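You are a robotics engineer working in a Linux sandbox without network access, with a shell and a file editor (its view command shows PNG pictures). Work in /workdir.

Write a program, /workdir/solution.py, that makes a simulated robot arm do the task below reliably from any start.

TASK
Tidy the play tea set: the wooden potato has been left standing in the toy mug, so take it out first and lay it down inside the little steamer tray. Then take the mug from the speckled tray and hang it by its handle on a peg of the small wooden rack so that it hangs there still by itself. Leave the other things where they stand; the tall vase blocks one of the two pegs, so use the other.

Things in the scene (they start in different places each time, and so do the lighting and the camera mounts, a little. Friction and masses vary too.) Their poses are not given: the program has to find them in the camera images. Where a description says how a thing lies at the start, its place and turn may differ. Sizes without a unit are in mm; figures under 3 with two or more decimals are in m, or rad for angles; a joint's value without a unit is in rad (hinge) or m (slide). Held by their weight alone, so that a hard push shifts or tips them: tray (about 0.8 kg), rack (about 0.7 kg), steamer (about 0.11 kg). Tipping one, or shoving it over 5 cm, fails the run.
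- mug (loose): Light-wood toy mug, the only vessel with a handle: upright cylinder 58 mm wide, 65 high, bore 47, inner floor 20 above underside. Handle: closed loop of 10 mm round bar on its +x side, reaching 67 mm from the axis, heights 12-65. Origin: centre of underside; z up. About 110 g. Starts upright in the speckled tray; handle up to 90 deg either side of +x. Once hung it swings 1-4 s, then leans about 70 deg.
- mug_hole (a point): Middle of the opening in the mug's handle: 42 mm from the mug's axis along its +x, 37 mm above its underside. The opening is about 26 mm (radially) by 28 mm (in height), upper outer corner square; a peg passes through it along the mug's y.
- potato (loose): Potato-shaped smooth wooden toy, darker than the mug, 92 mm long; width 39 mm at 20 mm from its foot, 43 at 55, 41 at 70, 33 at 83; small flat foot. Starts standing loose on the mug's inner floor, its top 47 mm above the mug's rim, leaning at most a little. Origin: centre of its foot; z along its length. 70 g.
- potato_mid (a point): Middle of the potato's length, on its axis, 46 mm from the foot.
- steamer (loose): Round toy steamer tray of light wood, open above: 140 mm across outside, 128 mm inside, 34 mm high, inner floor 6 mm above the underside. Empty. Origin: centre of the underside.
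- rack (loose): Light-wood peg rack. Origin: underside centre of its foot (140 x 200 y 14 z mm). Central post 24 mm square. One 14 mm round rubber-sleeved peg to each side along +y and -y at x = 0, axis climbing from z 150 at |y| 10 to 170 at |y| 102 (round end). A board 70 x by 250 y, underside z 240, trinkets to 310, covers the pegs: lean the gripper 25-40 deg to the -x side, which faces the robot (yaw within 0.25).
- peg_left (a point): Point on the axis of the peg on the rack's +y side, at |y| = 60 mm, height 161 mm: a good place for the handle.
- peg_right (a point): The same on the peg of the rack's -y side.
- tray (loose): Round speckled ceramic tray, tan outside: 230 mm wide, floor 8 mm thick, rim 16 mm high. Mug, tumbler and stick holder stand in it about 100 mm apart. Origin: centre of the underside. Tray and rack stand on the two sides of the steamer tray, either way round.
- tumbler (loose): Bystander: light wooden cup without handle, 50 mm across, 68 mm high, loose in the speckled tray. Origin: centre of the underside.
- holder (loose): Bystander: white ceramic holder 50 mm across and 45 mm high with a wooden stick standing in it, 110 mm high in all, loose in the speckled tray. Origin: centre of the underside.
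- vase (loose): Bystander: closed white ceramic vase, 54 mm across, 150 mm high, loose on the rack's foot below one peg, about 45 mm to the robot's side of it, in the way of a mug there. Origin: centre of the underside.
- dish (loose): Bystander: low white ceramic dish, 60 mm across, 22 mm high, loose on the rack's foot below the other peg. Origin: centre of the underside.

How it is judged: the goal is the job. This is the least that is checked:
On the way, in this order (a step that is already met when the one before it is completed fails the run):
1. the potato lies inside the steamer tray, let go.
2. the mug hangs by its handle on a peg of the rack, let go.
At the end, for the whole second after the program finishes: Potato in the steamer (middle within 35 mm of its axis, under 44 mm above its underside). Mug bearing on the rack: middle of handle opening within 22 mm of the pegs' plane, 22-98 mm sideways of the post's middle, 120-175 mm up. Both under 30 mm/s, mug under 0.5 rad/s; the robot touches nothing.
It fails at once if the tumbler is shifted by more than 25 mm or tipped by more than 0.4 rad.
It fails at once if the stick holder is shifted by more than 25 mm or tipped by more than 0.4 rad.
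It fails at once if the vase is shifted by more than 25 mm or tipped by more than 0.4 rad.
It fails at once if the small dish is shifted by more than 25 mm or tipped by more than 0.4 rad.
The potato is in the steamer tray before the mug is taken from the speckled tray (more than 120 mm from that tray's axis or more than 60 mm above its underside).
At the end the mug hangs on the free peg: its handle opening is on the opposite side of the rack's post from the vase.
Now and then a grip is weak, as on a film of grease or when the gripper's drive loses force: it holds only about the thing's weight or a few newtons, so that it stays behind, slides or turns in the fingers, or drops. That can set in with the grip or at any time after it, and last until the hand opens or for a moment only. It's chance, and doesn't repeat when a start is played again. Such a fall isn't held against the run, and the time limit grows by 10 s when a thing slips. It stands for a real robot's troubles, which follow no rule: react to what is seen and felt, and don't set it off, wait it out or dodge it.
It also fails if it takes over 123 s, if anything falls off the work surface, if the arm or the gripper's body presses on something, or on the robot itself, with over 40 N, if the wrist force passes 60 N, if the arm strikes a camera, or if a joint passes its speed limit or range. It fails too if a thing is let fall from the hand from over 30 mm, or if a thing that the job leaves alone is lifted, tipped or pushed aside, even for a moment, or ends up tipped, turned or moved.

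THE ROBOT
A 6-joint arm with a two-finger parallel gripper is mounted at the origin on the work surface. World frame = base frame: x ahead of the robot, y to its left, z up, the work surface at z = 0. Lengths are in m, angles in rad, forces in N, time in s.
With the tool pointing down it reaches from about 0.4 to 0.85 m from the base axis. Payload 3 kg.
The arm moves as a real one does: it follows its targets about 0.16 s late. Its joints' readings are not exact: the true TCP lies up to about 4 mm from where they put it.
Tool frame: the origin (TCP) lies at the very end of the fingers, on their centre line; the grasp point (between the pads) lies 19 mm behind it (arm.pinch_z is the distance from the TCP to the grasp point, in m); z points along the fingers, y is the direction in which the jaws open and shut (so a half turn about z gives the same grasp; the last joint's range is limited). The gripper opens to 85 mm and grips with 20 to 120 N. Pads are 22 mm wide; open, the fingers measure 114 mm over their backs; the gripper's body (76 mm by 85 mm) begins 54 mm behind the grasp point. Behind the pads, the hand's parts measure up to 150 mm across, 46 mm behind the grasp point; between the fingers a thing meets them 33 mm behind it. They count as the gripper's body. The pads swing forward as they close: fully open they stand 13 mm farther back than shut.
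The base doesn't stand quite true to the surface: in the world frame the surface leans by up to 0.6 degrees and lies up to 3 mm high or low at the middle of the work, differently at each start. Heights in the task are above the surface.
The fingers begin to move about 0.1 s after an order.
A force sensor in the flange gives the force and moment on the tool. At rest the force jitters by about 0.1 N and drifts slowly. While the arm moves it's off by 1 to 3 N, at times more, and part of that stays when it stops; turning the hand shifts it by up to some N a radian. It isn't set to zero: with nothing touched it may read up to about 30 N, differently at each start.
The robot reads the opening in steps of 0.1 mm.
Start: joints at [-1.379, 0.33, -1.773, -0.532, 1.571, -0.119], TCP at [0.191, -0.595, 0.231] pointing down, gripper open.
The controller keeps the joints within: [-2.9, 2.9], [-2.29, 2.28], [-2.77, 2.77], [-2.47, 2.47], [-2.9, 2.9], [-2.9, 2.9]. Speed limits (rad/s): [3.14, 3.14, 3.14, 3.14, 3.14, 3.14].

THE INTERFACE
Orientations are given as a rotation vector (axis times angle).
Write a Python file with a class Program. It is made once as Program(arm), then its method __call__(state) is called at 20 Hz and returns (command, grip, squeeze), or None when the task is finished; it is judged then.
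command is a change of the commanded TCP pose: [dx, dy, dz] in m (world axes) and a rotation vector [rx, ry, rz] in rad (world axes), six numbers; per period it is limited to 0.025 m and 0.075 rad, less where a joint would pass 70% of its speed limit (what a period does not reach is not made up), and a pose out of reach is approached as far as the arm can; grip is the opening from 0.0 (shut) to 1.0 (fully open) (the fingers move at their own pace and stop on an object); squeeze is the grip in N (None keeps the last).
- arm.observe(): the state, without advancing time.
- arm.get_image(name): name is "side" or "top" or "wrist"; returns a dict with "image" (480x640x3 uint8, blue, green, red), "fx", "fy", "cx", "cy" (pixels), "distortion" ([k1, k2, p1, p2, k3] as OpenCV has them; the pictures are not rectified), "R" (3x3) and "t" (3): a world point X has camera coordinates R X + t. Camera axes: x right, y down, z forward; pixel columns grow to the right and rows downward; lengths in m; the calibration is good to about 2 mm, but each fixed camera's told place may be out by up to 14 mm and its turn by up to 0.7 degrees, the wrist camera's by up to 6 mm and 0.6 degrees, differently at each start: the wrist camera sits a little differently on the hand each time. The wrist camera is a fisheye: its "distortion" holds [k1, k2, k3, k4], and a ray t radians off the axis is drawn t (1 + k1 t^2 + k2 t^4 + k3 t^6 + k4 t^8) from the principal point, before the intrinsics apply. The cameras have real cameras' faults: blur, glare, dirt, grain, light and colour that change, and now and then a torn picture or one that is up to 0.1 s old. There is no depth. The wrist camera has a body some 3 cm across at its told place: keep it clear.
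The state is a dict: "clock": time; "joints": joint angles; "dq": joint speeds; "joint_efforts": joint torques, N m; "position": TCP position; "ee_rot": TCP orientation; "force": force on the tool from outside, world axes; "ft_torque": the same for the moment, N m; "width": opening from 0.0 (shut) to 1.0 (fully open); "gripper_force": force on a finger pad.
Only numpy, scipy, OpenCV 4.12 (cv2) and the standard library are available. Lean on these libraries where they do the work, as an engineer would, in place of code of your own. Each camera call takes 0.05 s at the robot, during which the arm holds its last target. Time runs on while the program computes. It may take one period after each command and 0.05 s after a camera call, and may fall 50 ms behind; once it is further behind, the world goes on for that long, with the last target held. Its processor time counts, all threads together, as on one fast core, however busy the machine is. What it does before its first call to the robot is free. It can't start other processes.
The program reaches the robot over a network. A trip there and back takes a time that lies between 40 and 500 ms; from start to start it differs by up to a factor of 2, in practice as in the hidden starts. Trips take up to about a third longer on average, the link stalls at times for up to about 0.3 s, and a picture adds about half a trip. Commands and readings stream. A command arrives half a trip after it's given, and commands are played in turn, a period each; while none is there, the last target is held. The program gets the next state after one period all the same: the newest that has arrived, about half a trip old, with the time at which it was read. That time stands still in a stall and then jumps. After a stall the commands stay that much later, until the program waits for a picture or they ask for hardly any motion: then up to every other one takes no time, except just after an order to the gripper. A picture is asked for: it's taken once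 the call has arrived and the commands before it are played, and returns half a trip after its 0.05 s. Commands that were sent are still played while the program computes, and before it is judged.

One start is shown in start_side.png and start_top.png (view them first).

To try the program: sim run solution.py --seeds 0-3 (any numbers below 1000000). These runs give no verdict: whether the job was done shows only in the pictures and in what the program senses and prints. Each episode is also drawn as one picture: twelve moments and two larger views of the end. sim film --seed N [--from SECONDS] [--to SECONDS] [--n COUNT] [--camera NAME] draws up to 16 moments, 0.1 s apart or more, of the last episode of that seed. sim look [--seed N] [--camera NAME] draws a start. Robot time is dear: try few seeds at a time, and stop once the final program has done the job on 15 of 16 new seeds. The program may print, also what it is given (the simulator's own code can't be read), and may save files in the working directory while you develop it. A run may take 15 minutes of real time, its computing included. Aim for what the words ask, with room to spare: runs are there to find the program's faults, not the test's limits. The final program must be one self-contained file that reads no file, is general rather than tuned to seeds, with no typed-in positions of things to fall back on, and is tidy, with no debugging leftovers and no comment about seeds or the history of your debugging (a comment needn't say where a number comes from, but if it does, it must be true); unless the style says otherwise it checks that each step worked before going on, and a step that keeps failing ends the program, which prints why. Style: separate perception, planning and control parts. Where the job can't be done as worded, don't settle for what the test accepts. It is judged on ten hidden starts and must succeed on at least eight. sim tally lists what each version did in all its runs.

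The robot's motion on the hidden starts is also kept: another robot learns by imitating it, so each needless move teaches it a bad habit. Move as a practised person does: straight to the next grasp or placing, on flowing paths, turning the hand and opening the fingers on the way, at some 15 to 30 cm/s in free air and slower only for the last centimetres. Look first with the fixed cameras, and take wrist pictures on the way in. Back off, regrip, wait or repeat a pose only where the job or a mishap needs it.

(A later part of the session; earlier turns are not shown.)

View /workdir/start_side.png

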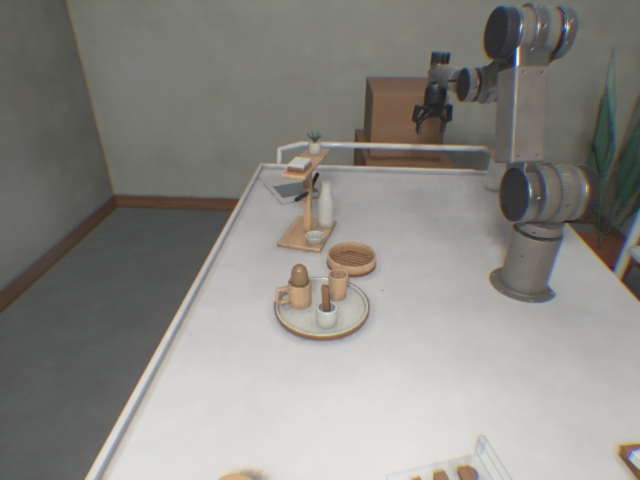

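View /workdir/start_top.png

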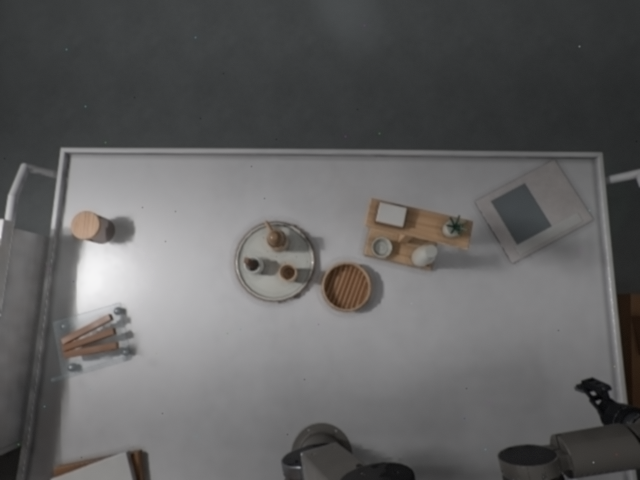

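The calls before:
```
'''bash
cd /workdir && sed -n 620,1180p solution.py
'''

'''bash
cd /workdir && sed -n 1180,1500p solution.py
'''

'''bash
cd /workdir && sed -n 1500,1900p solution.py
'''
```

```text

    def floor_under(self, point):
        """The height of what a thing at that place would rest on."""
        for name, reach, height in (("steamer", 0.064, STEAMER_FLOOR), ("tray", 0.108, TRAY_FLOOR)):
            if np.linalg.norm(point[:2] - self[name][:2, 3]) < reach:
                return self[name][2, 3] + height
        on_foot = (np.abs(transform(np.linalg.inv(self["rack"]), point)[:2]) < (0.07, 0.1)).all()
        return self["rack"][2, 3] + 0.014 if on_foot else self["table"][2, 3]

    def in_steamer(self, potato):
        middle = transform(np.linalg.inv(self["steamer"]) @ potato, POTATO_MIDDLE)
        return np.hypot(*middle[:2]) < 0.034 and middle[2] < 0.036

    def off_peg(self, mug):
        """How far the handle's opening is from the free peg's axis, and how far out from the post."""
        hole = transform(mug, MUG_HOLE)
        across = transform(np.linalg.inv(peg_frame(self["rack"], self.free_side, 0.06)), hole)
        return np.hypot(across[0], across[2]), self.free_side * transform(np.linalg.inv(self["rack"]), hole)[1]

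    def new_wood(self, top, near, but):
        """Places, but for one, where the top view shows wood that was not there at first; the likeliest first."""
        def blur(image, size):
            return cv2.GaussianBlur(image, (0, 0), size)

        now, before = (view.light / blur(view.light, 2.5) - 1 for view in (top, self.first_top))
        changed = np.clip(blur((now - before) ** 2, 2) / (blur(now ** 2 + before ** 2, 2) + 0.012 ** 2), 0, 1)
        bare = 1 - np.clip(blur(self.first_top.wood, 1.5) / 0.1, 0, 1)
        plan = Plan(top)
        score = blur(plan.level(np.clip((top.wood - 0.08) / 0.1, 0, 1) * np.maximum(bare, changed), 0.03), 5.0)
        score *= 1 / (1 + (plan.distance(make_pose(near)) / 0.5) ** 2)
        places, free = [], plan.distance(make_pose(but - self.top_error)) > 0.045
        for _ in range(3):
            value, pose = plan.best(score, free)
            free &= plan.distance(pose) > 0.07
            if value > 0.3:
                places.append(pose[:3, 3] + self.top_error)
        return places


def lying_potatoes(place):
    """Guesses for a potato whose middle is above a point of the floor."""
    lying = make_pose(rotvec=[0, np.pi / 2, 0]) @ make_pose(-POTATO_MIDDLE)
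    return [make_pose(place + 0.0215 * UP, yaw * UP) @ lying for yaw in np.radians(np.arange(0, 360, 20))]


def resting_mugs(place):
    """Guesses for a mug above a point of the floor: upright, upside down, or on its side and handle."""
    on_side = [make_pose(0.029 * UP, [0, np.pi / 2, 0]) @ make_pose(rotvec=side * (np.pi / 2 - 0.42) * UP)
               for side in (1, -1)]
    rests = [make_pose(MUG_MIDDLE), make_pose(MUG_MIDDLE, [np.pi, 0, 0]), *on_side]
    return [make_pose(place, yaw * UP) @ rest @ make_pose([-0.006, 0, 0] - MUG_MIDDLE)
            for rest in rests for yaw in np.radians(np.arange(0, 360, 20))]


class FallenSearch:
    """Finds the potato or the mug in a wrist view, at rest in any way, by wood that nothing else accounts for."""

    def __init__(self, view, scene, name):
        self.view, self.scene, self.name = view, scene, name
        self.others = scene.screens(name)
        self.cue = np.float32(view.wood > 0.2)
        if name == "potato":
            self.shape, self.guesses, self.accounted = POTATO, lying_potatoes, self.others
            self.core = np.vstack([ring(10, z, 6) for z in range(16, 80, 6)]) * MM
            grain = np.abs(cv2.Laplacian(cv2.GaussianBlur(view.maps, (0, 0), 1.3), -1)).sum(-1)
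            self.cue *= np.clip((0.016 - cv2.GaussianBlur(grain, (0, 0), 2.5)) / 0.005, 0, 1)
        else:
            self.shape, self.guesses, self.core = MUG, resting_mugs, MUG_SPHERES[:, :3]
            self.accounted = [*self.others, (STEAMER, scene["steamer"])]

    def places(self, near):
        """Points of the floor under stray wood around a point, the nearest first, and then that point's own."""
        steps, eye, height = np.arange(-0.22, 0.22, 0.005), self.view.camera[:3, 3], 0.028
        grid = near * [1, 1, 0] + np.stack(np.meshgrid(steps, steps, [height], indexing="ij"), -1)[:, :, 0]
        pixels = self.view.project(grid)
        wood = sample(self.cue, pixels) * self.view.contains(pixels)
        on_floor = eye + (grid[wood > 0] - eye) * eye[2] / (eye[2] - height)
        wood[wood > 0] *= ~hidden_by([*self.accounted, *self.view.screens], eye, on_floor)
        score, points = cv2.GaussianBlur(wood, (0, 0), 4), []
        while score.max() > 0.22 and len(points) < 3:
            points.append(grid[np.unravel_index(np.argmax(score), score.shape)])
            score[np.linalg.norm(grid - points[-1], axis=-1) < 0.06] = 0
        points.sort(key=lambda point: np.linalg.norm(point - near))
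        return [np.r_[point[:2], self.scene.floor_under(point)] for point in [*points, near]]

    def cover(self, pose):
        """How far the picture shows the thing's surface where it would be in that pose."""
        points, eye = transform(pose, self.core), self.view.camera[:3, 3]
        pixels = self.view.project(points)
        seen = self.view.contains(pixels) & ~hidden_by([*self.others, *self.view.screens], eye, points)
        return (sample(self.cue, pixels[None])[0] * seen).sum() / max(seen.sum(), 0.35 * len(points))

    def merit(self, fit):
        return seen_quality(fit) * self.cover(fit.pose) ** 2

    def find(self, near):
        """The best fit that is unmoved, flat on the floor or propped up by something; None if there is none."""
        view, shape, others = self.view, self.shape, self.others
        unmoved = Fit(view, shape, self.scene[self.name], flat_spread(0.005, 0.15, 0.002, 0.03), others=others)
        like_empty_mug = self.name == "potato" and self.scene.potato_in_mug()
        options = [(0.0 if like_empty_mug else self.merit(unmoved), unmoved)]
        for place in self.places(near):
            about, guesses = make_pose(place + 0.025 * UP), sorted(self.guesses(place), key=self.cover)
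            flat = best_fit(view, shape, guesses[-len(guesses) // 2:], flat_spread(0.007, 0.12, 0.002, 0.02),
                            about, others, self.merit)
            tilted = [about_frame(about, make_pose(0.008 * UP, [x, y, 0])) @ flat.pose
                      for x, y in product((-0.35, 0, 0.35), repeat=2)]
            propped = best_fit(view, shape, tilted, flat_spread(0.006, 0.1, 0.005, 0.15), about, others, self.merit)
            options += [(self.merit(flat), flat), (self.merit(propped) - 0.06, propped)]
            if best_of(options)[0] > 0.55:
                break
        merit, fit = best_of(options)
        return self.right_way_round(fit) if merit > 0.28 else None

    def right_way_round(self, fit):
        """The fit or its end-for-end twin. Showing the mug's mouth means more edges to match, and gets credit."""
        flipped = fit.pose @ about_frame(make_pose(MIDDLES[self.name]), make_pose(rotvec=[np.pi, 0, 0]))
        twin = Fit(self.view, self.shape, flipped, 0.5 * fit.spread, fit.about, self.others)

        def credited(option):
            eye = transform(np.linalg.inv(option.pose), self.view.camera[:3, 3])
            return self.merit(option) + 0.1 * (self.name == "mug" and eye[2] > 0.085)
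        return max((fit, twin), key=credited)


def find_in_hand(view, shape, held, others=()):
    """Where a held thing is; if not where it was gripped, it may have slid and turned between the pads."""
    between_pads = view.hand @ make_pose([0, 0, -0.015])
    fit = Fit(view, shape, view.hand @ held, [0.003, 0.0007, 0.003, 0.015, 0.06, 0.04], between_pads, others)
    if fit.quality < 0.52:
        slipped = [make_pose(-slide * UP) @ about_frame(between_pads, make_pose(rotvec=[0, turn, 0])) @ fit.guess
                   for slide in (0, 0.012, 0.024) for turn in np.linspace(-1.8, 1.8, 13)]
        other = best_fit(view, shape, slipped, [0.005, 0.0007, 0.005, 0.02, 0.15, 0.05], between_pads, others)
        if other.good and other.quality > fit.quality + 0.08:
            return other
    return fit


def find_laid_potato(view, scene):
    """The potato where it was just laid down, partly hidden by the steamer's near wall."""
    steamer, about = scene["steamer"], make_pose(scene.middle("potato"))
    x, y, _ = view.camera[:3, 3] - steamer[:3, 3]
    wall = (STEAMER_WALL, make_pose(steamer[:3, 3], np.arctan2(y, x) * UP))
    return locate(view, POTATO, scene["potato"], [0.002] * 3 + [0.04] * 3, about, [wall], 0.003)


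def find_hanging(view, scene):
    """The mug as it hangs or swings on the free peg, or None. It faces the way it was last held."""
    rack = scene["rack"]
    facing = heading(rack) + np.pi * (scene["mug"][:3, 1] @ rack[:3, 1] < 0)
    pegs = [make_pose(peg_frame(rack, scene.free_side, HANG_AT - walk)[:3, 3], facing * UP) for walk in (0, 0.01, 0.02)]
    hangs = [make_pose(rotvec=yaw * UP) @ make_pose(rotvec=[0, -lean, 0]) @ make_pose([-0.048, 0, -0.045])
             for lean, yaw in ((0.85, 0), (1.1, -0.15), (1.1, 0), (1.1, 0.15), (1.35, 0))]
    guesses = [peg @ hang for peg in pegs for hang in hangs]
    fit = best_fit(view, MUG, guesses, [0.0015, 0.005, 0.0015, 0.05, 0.1, 0.08], pegs[0], [(RACK, rack)])
    across, out = scene.off_peg(fit.pose)
    return fit if fit.good and across < 0.016 and 0.025 < out < 0.095 else None


def outline_shift(fit, later):
    """How many pixels the edges of a fitted thing have moved by a later view from the same place."""
    outline = Outline(fit.view, fit.shape, fit.pose, fit.others)
    first, sure = outline.edge_offsets(4)
    outline.view = later
    return np.percentile(np.abs(outline.edge_offsets(4)[0] - first)[sure >= np.median(sure)], 75)


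class Checks:
    """What the wrist views along the way must show. Each check improves the scene, and gives nothing if it fails."""

    def __init__(self, scene):
        self.scene = scene

    def potato_ahead(self, view):
        scene = self.scene
        if not scene.potato_in_mug():
            return scene.refine_fallen(view, "potato", POTATO)
        first_look = not scene.known
        if not scene.refine(view, "mug", FULL_MUG, flat_spread(0.012, 0.1, 0.003, 0.005), step=0.015):
            return False
        if first_look:
            scene.align()
        scene["potato"] = scene["mug"] @ POTATO_IN_MUG
        seen = scene.refine(view, "potato", POTATO, flat_spread(0.001, 0, 0.0005, 0.02), [(MUG, scene["mug"])])
        return seen or first_look

    def potato_over_steamer(self, view, held):
        fit = find_in_hand(view, POTATO, held)
        self.scene.refine(view, "steamer", STEAMER, flat_spread(0.005, 0, 0.002, 0.005), [(POTATO, fit.pose)], 0.008)
        return fit if fit.quality > 0.3 else None

    def potato_laid(self, view):
        fit = find_laid_potato(view, self.scene)
        if fit.quality < 0.32:
            return False
        self.scene["potato"] = fit.pose
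        return self.scene.in_steamer(fit.pose)

    def mug_ahead(self, view):
        scene = self.scene
        before = scene["mug"]
        fit = locate(view, MUG, before, flat_spread(0.004, 0.1, 0.002, 0.005), step=0.008)
        if not scene.accept("mug", with_handle_found(fit, 0.75)):
            return False
        if not scene.mug_touched and np.linalg.norm((scene["mug"] - before)[:3, 3]) < 0.01:
            scene.align()
        scene.refine(view, "holder", HOLDER, flat_spread(0.003, 0, 0.001))
        scene.refine(view, "tumbler", TUMBLER, flat_spread(0.002, 0, 0.001))
        return True

    def mug_at_rack(self, view, held, least_share=0.15):
        scene = self.scene
        fit = find_in_hand(view, MUG, held, [(RACK, scene["rack"])])
        known = "rack" in scene.known
        spread = flat_spread(0.003, 0.008, 0.002, 0.006) if known else flat_spread(0.006, 0.015, 0.003, 0.008)
        others = [(MUG, fit.pose), *rack_things(scene["rack"], scene.free_side)]
        rack = locate(view, RACK, scene["rack"], spread, None, others, 0.008)
        if not (fit.good and rack.quality > 0.4 and rack.share > least_share):
            return None
        scene["rack"] = rack.pose
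        return fit

    def vase_below_peg(self, mug):
        """Whether the view in which the mug was fitted shows the vase below the peg that was taken to be free."""
        rack = self.scene["rack"]
        vase, _ = rack_things(rack, -self.scene.free_side)
        fit = Fit(mug.view, *vase, flat_spread(0.004), others=[(MUG, mug.pose), (RACK, rack)])
        return fit.quality > 0.5 and fit.share > 0.3

    def mug_on_peg(self, view, held):
        """This close, the board may hide most of the rack."""
        fit = self.mug_at_rack(view, held, 0.05)
        if fit is None:
            return False
        across, out = self.scene.off_peg(fit.pose)
        return across < 0.013 and 0.04 < out < 0.09

    def fallen(self, view, name, near):
        """The things it may have knocked are measured again first."""
        scene = self.scene
        for other, shape in (("steamer", STEAMER), ("tumbler", TUMBLER), ("holder", HOLDER), ("mug", MUG)):
            if other != name:
                scene.refine(view, other, shape, flat_spread(0.005, 0.05, 0.001))
        fit = FallenSearch(view, scene, name).find(near)
        if fit is not None:
            scene[name] = fit.pose
        return fit is not None


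class WristCamera:
    """Finds how the camera really sits on the hand from the open pads, and corrects its views."""

    def __init__(self, view, hand):
        about = hand.copy()
        about[:3, 3] = view.camera[:3, 3]
        fit = Fit(view, open_pads(), hand, [0.003] * 3 + [0.006] * 3, about)
        if fit.quality < 0.55:
            raise Failure("the finger pads are not found in the wrist picture")
        self.told = np.linalg.inv(hand) @ view.camera
        self.mount = np.linalg.inv(fit.pose) @ view.camera

    def correct(self, view, gap):
        view.hand = view.camera @ np.linalg.inv(self.told)
        view.camera = view.hand @ self.mount
        view.screens = [(hand_shape(round(gap / MM)), view.hand)]
        return view


# ======================================================================================
# Planning
# ======================================================================================
# A stance of the hand is six numbers: the TCP's position, a level rotation vector (x, y) by which
# the hand is tilted from pointing down, and its yaw before that tilt. Stances can be blended.

SHOULDER_HEIGHT, UPPER_ARM, FOREARM, WRIST_LINK, WRIST_OFFSET, TOOL = 0.2756, 0.3619, 0.3148, 0.232, 0.074, 0.2269
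# The planned ranges lie inside the controller's; a path may stray beyond them by JOINT_RESERVE.
JOINTS_LOW = np.array([-2.8, -2.2, -2.68, -2.45, 0.35, -2.8])
JOINTS_HIGH = np.array([2.8, 2.2, -0.3, 1.6, 2.8, 2.8])
JOINT_RESERVE = np.array([0.05, 0.05, 0.05, 0.012, 0.05, 0.05])
POINTING_DOWN = Rotation.from_rotvec([np.pi, 0, 0])

FREE_SPEED, TURN_SPEED, JOINT_SPEED, SIDE_ACCELERATION, RAMP_TIME = 0.29, 1.25, 1.7, 1.2, 0.35
< truncated lines 283-287 >
...e(0, 360, 15))
MOST_TILT = np.radians(60)
ASKEW = ((0, 0.15), (0.2, 0), (0.2, 0.15), (0.2, 0.28), (0.35, 0.12), (0.35, 0.25), (0.47, 0.15))
FROM_BEHIND = [(-0.2, np.pi + yaw) for yaw in (-0.28, -0.14, 0, 0.14, 0.28)]
POTATO_OPENING, POTATO_RELEASE, MUG_OPENING, MUG_RELEASE = 0.068, 0.057, 0.076, 0.074
POTATO_HOVER, PLACE_HOVER, MUG_HOVER, SET_DOWN_GAP = 0.09, 0.065, 0.08, 0.003
STAND_OFF, WITHDRAWAL = 0.12, 0.055
IMPOSSIBLE = 50.0


def wrap(angle):
    return (angle + np.pi) % (2 * np.pi) - np.pi


def stance_rotation(stance):
    stance = np.asarray(stance)
    tilt = Rotation.from_rotvec(np.concatenate([stance[..., 3:5], 0 * stance[..., :1]], -1))
    return tilt * Rotation.from_rotvec(stance[..., 5:] * UP) * POINTING_DOWN


def stance_pose(stance):
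    return make_pose(stance[:3], stance_rotation(stance).as_rotvec())


def stance_of(pose):
    """The stance of a pose, with the yaw that lies within the last joint's reach."""
    axis = np.cross(UP, -pose[:3, 2])
    tilt = unit(axis) * np.arctan2(np.linalg.norm(axis), -pose[2, 2])
    yaw = heading(make_pose(rotvec=-tilt) @ pose)
    bearing = np.arctan2(pose[1, 3], pose[0, 3])
    return np.r_[pose[:3, 3], tilt[:2], bearing + wrap(yaw - bearing)]


def leaning(towards, tilt, camera_above):
    """A hand at the origin with level jaws, its body leaning towards a bearing."""
    yaw = towards + np.pi * camera_above
    return stance_pose([0, 0, 0, -tilt * np.sin(towards), tilt * np.cos(towards), yaw])


def pad_point(tilt, camera_above, depth):
    """Where on the pads a leaning hand takes the potato: that far behind the TCP, and towards their lower edge."""
    return [0.006 * np.sin(tilt) * (-1 if camera_above else 1), 0, -depth]


def placed(orientation, local_point, world_point):
    """The pose with that orientation which brings one of its points to a place in the world."""
    pose = orientation.copy()
    pose[:3, 3] = world_point - orientation[:3, :3] @ local_point
    return pose


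def shifted(stances, shift):
    return stances + np.concatenate([shift, np.zeros(np.shape(shift))], -1)


def backward(stances):
    """The direction in which the fingers are drawn back."""
    return stance_rotation(stances).apply([0, 0, -1])


def solve_arm(stances):
    """Joint angles for the stances (beyond the limits if out of reach), and spheres that fill the arm's links."""
    rotation = stance_rotation(stances).as_matrix()
    wrist = stances[:, :3] - TOOL * rotation[:, :, 2]
    radius = np.maximum(np.hypot(wrist[:, 0], wrist[:, 1]), WRIST_OFFSET)
    base = np.arctan2(wrist[:, 1], wrist[:, 0]) - np.arcsin(WRIST_OFFSET / radius)
    ahead, left = np.c_[np.cos(base), np.sin(base), 0 * base], np.c_[-np.sin(base), np.cos(base), 0 * base]
    fingers = rotation[:, :, 2]
    pitch = np.arctan2(-fingers[:, 2], (fingers * ahead).sum(1))
    link = ahead * np.sin(pitch)[:, None] + UP * np.cos(pitch)[:, None]
    knee = wrist - WRIST_LINK * link - WRIST_OFFSET * left
    out, rise = (knee * ahead).sum(1), knee[:, 2] - SHOULDER_HEIGHT
    bend = np.arccos(np.clip((out ** 2 + rise ** 2 - UPPER_ARM ** 2 - FOREARM ** 2) / (2 * UPPER_ARM * FOREARM), -1, 1))
    shoulder = np.arctan2(out, rise) - np.arctan2(FOREARM * np.sin(bend), UPPER_ARM + FOREARM * np.cos(bend))
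    swing = np.arccos(np.clip(-(fingers * left).sum(1), -1, 1))
    spin = np.arctan2(-(rotation[:, :, 1] * link).sum(1), (rotation[:, :, 0] * link).sum(1))
    joints = np.c_[base, shoulder, -bend, pitch - shoulder - bend, swing, spin]

    elbow = UP * SHOULDER_HEIGHT + UPPER_ARM * (ahead * np.sin(shoulder)[:, None] + UP * np.cos(shoulder)[:, None])
    spheres = [(wrist - back * link, 0.046) for back in (0.05, 0.1, 0.15)]
    spheres += [(knee + side * left, 0.06) for side in (-0.025, 0.025, 0.07)]
    spheres += [(knee + share * (elbow - knee), 0.055) for share in (0.2, 0.4, 0.6)]
    return joints, np.stack([np.c_[centre, np.full(len(centre), size)] for centre, size in spheres], 1)


@lru_cache(maxsize=None)
def hand_spheres(gap, camera):
    """Spheres that fill the hand and its camera, in the tool frame."""
    half, tip = gap / 2 / MM, -pad_setback(gap) / MM
    finger = [(x, half + 4, tip - z, 4.3) for x in (-7, 7) for z in (4, 13, 23, 33)]
    finger += [(0, half + 7, tip - z, 8) for z in (12, 28)]
    finger += [(x, y, z, 13) for x in (-6, 6) for y, z in ((half + 10, tip - 48), (half / 2 + 10, -72))]
    finger += [(0, half + 21, tip - 48, 13), (0, 61, -68, 15), (0, 50, -88, 17), (-22, 26, -89, 16), (22, 26, -89, 16)]
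    body = [(0, 0, z, 43) for z in range(-115, -270, -25)]
    spheres = np.vstack([finger, np.multiply(finger, [1, -1, 1, 1]), body]) * MM
    return np.vstack([spheres, [*camera, 0.017]])


def moved_spheres(pose, spheres):
    return np.c_[transform(pose, spheres[:, :3]), spheres[:, 3]]


def obstacles(scene):
    """Name, pose, kind and sizes in mm. A 'box' has three ranges; a 'tube' a range of radii and one of heights."""
    rack, free = scene["rack"], scene.free_side
    (_, vase), (_, dish) = rack_things(rack, free)
    plant = rack @ make_pose([0, -0.085, 0])
    return [("table", scene["table"], "tube", (-2000, 2000), (-500, 0)),
            ("base", np.eye(4), "tube", (-75, 75), (0, 365)),
            ("tray", scene["tray"], "tube", (-115, 115), (0, 8)),
            ("tray", scene["tray"], "tube", (106, 120), (0, 16)),
            ("tumbler", scene["tumbler"], "tube", (-26, 26), (0, 68)),
            ("holder", scene["holder"], "tube", (-27, 27), (0, 45)),
            ("holder", scene["holder"], "tube", (-18, 18), (0, 110)),
            ("steamer", scene["steamer"], "tube", (64, 70), (0, 34)),
            ("steamer floor", scene["steamer"], "tube", (-70, 70), (0, 6)),
            ("mug", scene["mug"], "tube", (-29, 29), (0, 65)),
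            ("mug", scene["mug"], "box", (29, 67), (-5, 5), (12, 65)),
            ("potato", scene["potato"], "tube", (-21, 21), (0, 90)),
            ("rack", rack, "box", (-70, 70), (-100, 100), (0, 14)),
            ("rack", rack, "box", (-12, 12), (-12, 12), (0, 240)),
            ("rack", rack, "box", (-35, 35), (-125, 125), (240, 254)),
            ("rack", rack, "box", (-26, 26), (40, 115), (254, 277)),
            ("rack", plant, "tube", (-21, 21), (254, 290)),
            ("rack", plant, "tube", (-28, 28), (292, 310)),
            ("vase", vase, "tube", (-30, 30), (0, 110)),
            ("vase", vase, "tube", (-20, 20), (0, 150)),
            ("dish", dish, "tube", (-33, 33), (0, 22))] + [
        ("peg", peg_frame(rack, side, PEG_ROOT[1] * MM) @ make_pose(rotvec=[-side * np.pi / 2, 0, 0]),
         "tube", (-7, 7), (0, 98)) for side in (1, -1)]


def distance_to(obstacle, points):
    _, pose, kind, *ranges = obstacle
    x, y, z = np.moveaxis((points - np.float32(pose[:3, 3])) @ np.float32(pose[:3, :3]), -1, 0)
    coordinates = (x, y, z) if kind == "box" else (np.sqrt(x * x + y * y), z)
    beyond = [np.maximum(low * MM - value, value - high * MM) for value, (low, high) in zip(coordinates, ranges)]
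    return np.sqrt(sum(np.maximum(b, 0) ** 2 for b in beyond)) + np.minimum(np.max(beyond, 0), 0)


class Grasps(NamedTuple):
    """Stances that grip something of one width. Those of a row hold it the same way, and share a cost in seconds."""

    stances: np.ndarray
    costs: np.ndarray
    width: float
    opening: float


class Planner:
    """Chooses grasps, placings and paths that keep the arm, the hand and its load clear of the scene."""

    def __init__(self, scene, camera):
        self.scene, self.camera = scene, tuple(camera)

    def margins(self, stances, gap, load=None, ignore=()):
        """For each stance: the least distance to any obstacle, and the least angle to a joint's limit.

        load is the name of the thing held and its pose in the tool frame.
        """
        stances = np.atleast_2d(stances)
        joints, arm = solve_arm(stances)
        local = hand_spheres(gap, self.camera)
        if load is not None:
            local = np.vstack([local, moved_spheres(load[1], SPHERES[load[0]])])
            ignore = (*ignore, load[0])
        hand = local[:, :3] @ stance_rotation(stances).as_matrix().transpose(0, 2, 1) + stances[:, None, :3]
        points = np.float32(np.concatenate([hand, arm[..., :3]], 1))
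        radii = np.float32(np.r_[local[:, 3], arm[0, :, 3]])
        nearest = np.min([distance_to(obstacle, points) for obstacle in obstacles(self.scene)
                          if obstacle[0] not in (*ignore, self.scene.lost)], 0)
        return (nearest - radii).min(1).astype(float), np.minimum(joints - JOINTS_LOW, JOINTS_HIGH - joints).min(1)

    def clearance(self, stances, gap, load=None, ignore=()):
        """The least distance to any obstacle for each stance; negative also beyond a joint's range."""
        distance, spare = self.margins(stances, gap, load, ignore)
        return np.where(spare < 0, spare - 0.01, distance)

    def route(self, start, goal, leave, arrive, gap, load=None, ignore=(), room=ROOM):
        """A short, smooth path that keeps `room` from everything, or less close to its ends.

        leave and arrive are straight pieces: from the start, and from the goal back to where that piece
        begins. Between them runs a Bezier curve whose inner control points are found by least squares.
        """
        first, last = shifted(start, leave), shifted(goal, arrive)
        reach = min(0.2 * np.linalg.norm((last - first)[:3]), 0.045)
        controls = np.linspace(shifted(first, reach * unit(leave)), shifted(last, reach * unit(arrive)), 8)
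        controls[[0, -1]] = first, last
        free = np.arange(1, 7)
        for index, end, piece in ((1, first, leave), (6, last, arrive)):
            if np.any(piece):
                controls[index], free = shifted(end, reach * unit(piece)), free[free != index]

        basis = BPoly(np.eye(8)[:, None], [0, 1])
        blend = basis(np.linspace(0, 1, 38)[1:-1])
        at_ends = np.array(self.margins([first, last], gap, load, ignore))
        bends = np.vstack([np.diff(np.eye(8), axis=0), 0.7 * np.diff(np.eye(8), 2, axis=0)])
        seconds = 1 / np.repeat([FREE_SPEED, TURN_SPEED], 3)

        def shortfalls(stances):
            """Missing distance and missing joint range, the latter scaled to count like a distance."""
            distance, spare = self.margins(stances, gap, load, ignore)
            from_ends = np.linalg.norm(stances[:, None, :3] - np.array([first[:3], last[:3]]), axis=-1)
            wanted = np.minimum(room, (at_ends[0] - 0.002 + 0.2 * from_ends).min(1))
            wanted_spare = np.minimum(0.06, (at_ends[1] - 0.005 + from_ends).min(1))
            return np.maximum([wanted - distance, 0.1 * (wanted_spare - spare)], 0)

        def filled(values):
            points = controls.copy()
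            points[free] = values.reshape(-1, 6)
            return points

        def residuals(values):
            points = filled(values)
            return np.r_[(bends @ points * seconds).ravel(), STIFFNESS * shortfalls(blend @ points).ravel()]

        def jacobian(values):
            stances = blend @ filled(values)
            here = shortfalls(stances)
            slope, tight = np.zeros((*here.shape, 6)), here.any(0)
            if tight.any():
                nudged = shortfalls((stances[tight, None] + 2e-4 * np.eye(6)).reshape(-1, 6)).reshape(2, -1, 6)
                slope[:, tight] = (nudged - here[:, tight, None]) / 2e-4
            pushes = STIFFNESS * slope[:, :, None, :] * blend[:, free, None]
            return np.vstack([np.kron(bends[:, free], np.diag(seconds)), pushes.reshape(here.size, -1)])

        starts = [controls[free].ravel()]
        if shortfalls(blend @ controls).any():
            inward = -self.scene["rack"][:3, 0]
            starts = sorted(((shifted(controls[free], rise * UP + pull * inward) * [1, 1, 1, lean, lean, 1]).ravel()
                             for rise, pull, lean in product((0.02, 0.12), (0, 0.1, 0.2, -0.1, -0.2), (1, 0.3))),
                            key=lambda values: np.linalg.norm(residuals(values)))
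        best = None
        for values in starts[:4]:
            result = least_squares(residuals, values, jacobian, x_scale=0.03 * np.tile([1, 1, 1, 4, 4, 4], len(free)),
                                   ftol=0.005, max_nfev=25)
            if best is None or result.cost < best.cost:
                best = result
            if shortfalls(blend @ filled(best.x)).max() < 0.2 * room:
                break
        curve = basis(np.linspace(0, 1, 150)) @ filled(best.x)
        distance, joints = self.margins(curve[::3], gap, load, ignore)[0].min(), solve_arm(curve)[0]
        in_range = (np.abs(joints - np.clip(joints, JOINTS_LOW, JOINTS_HIGH)) < JOINT_RESERVE).all()
        if distance < min(0.002, at_ends[0].min() - 0.003) or not in_range:
            raise Failure("no clear path is found")
        return np.vstack([line(start, first)[:-1], curve, line(last, goal)[1:]])

    def standing_potato_grasps(self):
        """The hand leans, so that a swing to the other side lays the potato flat."""
        potato = self.scene["potato"]
        point = transform(potato, [0, 0, 0.061 if potato[2, 2] > 0 else 0.031])
        stances = [[stance_of(placed(leaning(towards, tilt, above), pad_point(tilt, above, 0.011), point))
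                    for towards in BEARINGS] for tilt, above in product(np.radians([35, 45, 55]), (1, 0))]
        return [Grasps(np.array(stances), np.zeros(len(stances)), POTATO_WIDTH, POTATO_OPENING)]

    def lying_potato_grasps(self):
        """Best is a deep grip across the middle; against an obstacle it may be shallow, aslant or at an end."""
        potato, batches = self.scene["potato"], []
        along = np.arctan2(potato[1, 2], potato[0, 2])
        manners = list(product((0.011, 0.006), (0.01, 0.5, 0.95), (0, 0.35, -0.35), (1, 0), (0, np.pi)))
        for height, play in np.array([(50, 14), (50, 7), (30, 8), (66, 7), (17, 8), (76, 7)]) * MM:
            point, stances, costs = transform(potato, height * UP), [], []
            for depth, tilt, roll, above, end in manners:
                hand = make_pose(rotvec=roll * potato[:3, 2]) @ leaning(along + end, tilt, above)
                stances.append([stance_of(placed(hand, pad_point(tilt, above, depth), point))])
                costs.append(40 * abs(height - 0.05) + 150 * (0.025 - depth - play) + abs(roll))
            width = 2 * np.interp(height, *np.transpose(POTATO_PROFILE) * MM)
            batches.append(Grasps(np.array(stances), np.array(costs), width, width + play))
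        return batches

    def over_steamer_floor(self, hand, held):
        """The stance, turned like the hand, that holds the potato just above the middle of the steamer's floor."""
        steamer = self.scene["steamer"]
        hand = placed(hand, transform(held, POTATO_MIDDLE), steamer[:3, 3] + 0.0086 * hand[:3, 2] * [1, 1, 0])
        parts = np.vstack([moved_spheres(hand @ held, POTATO_SPHERES),
```

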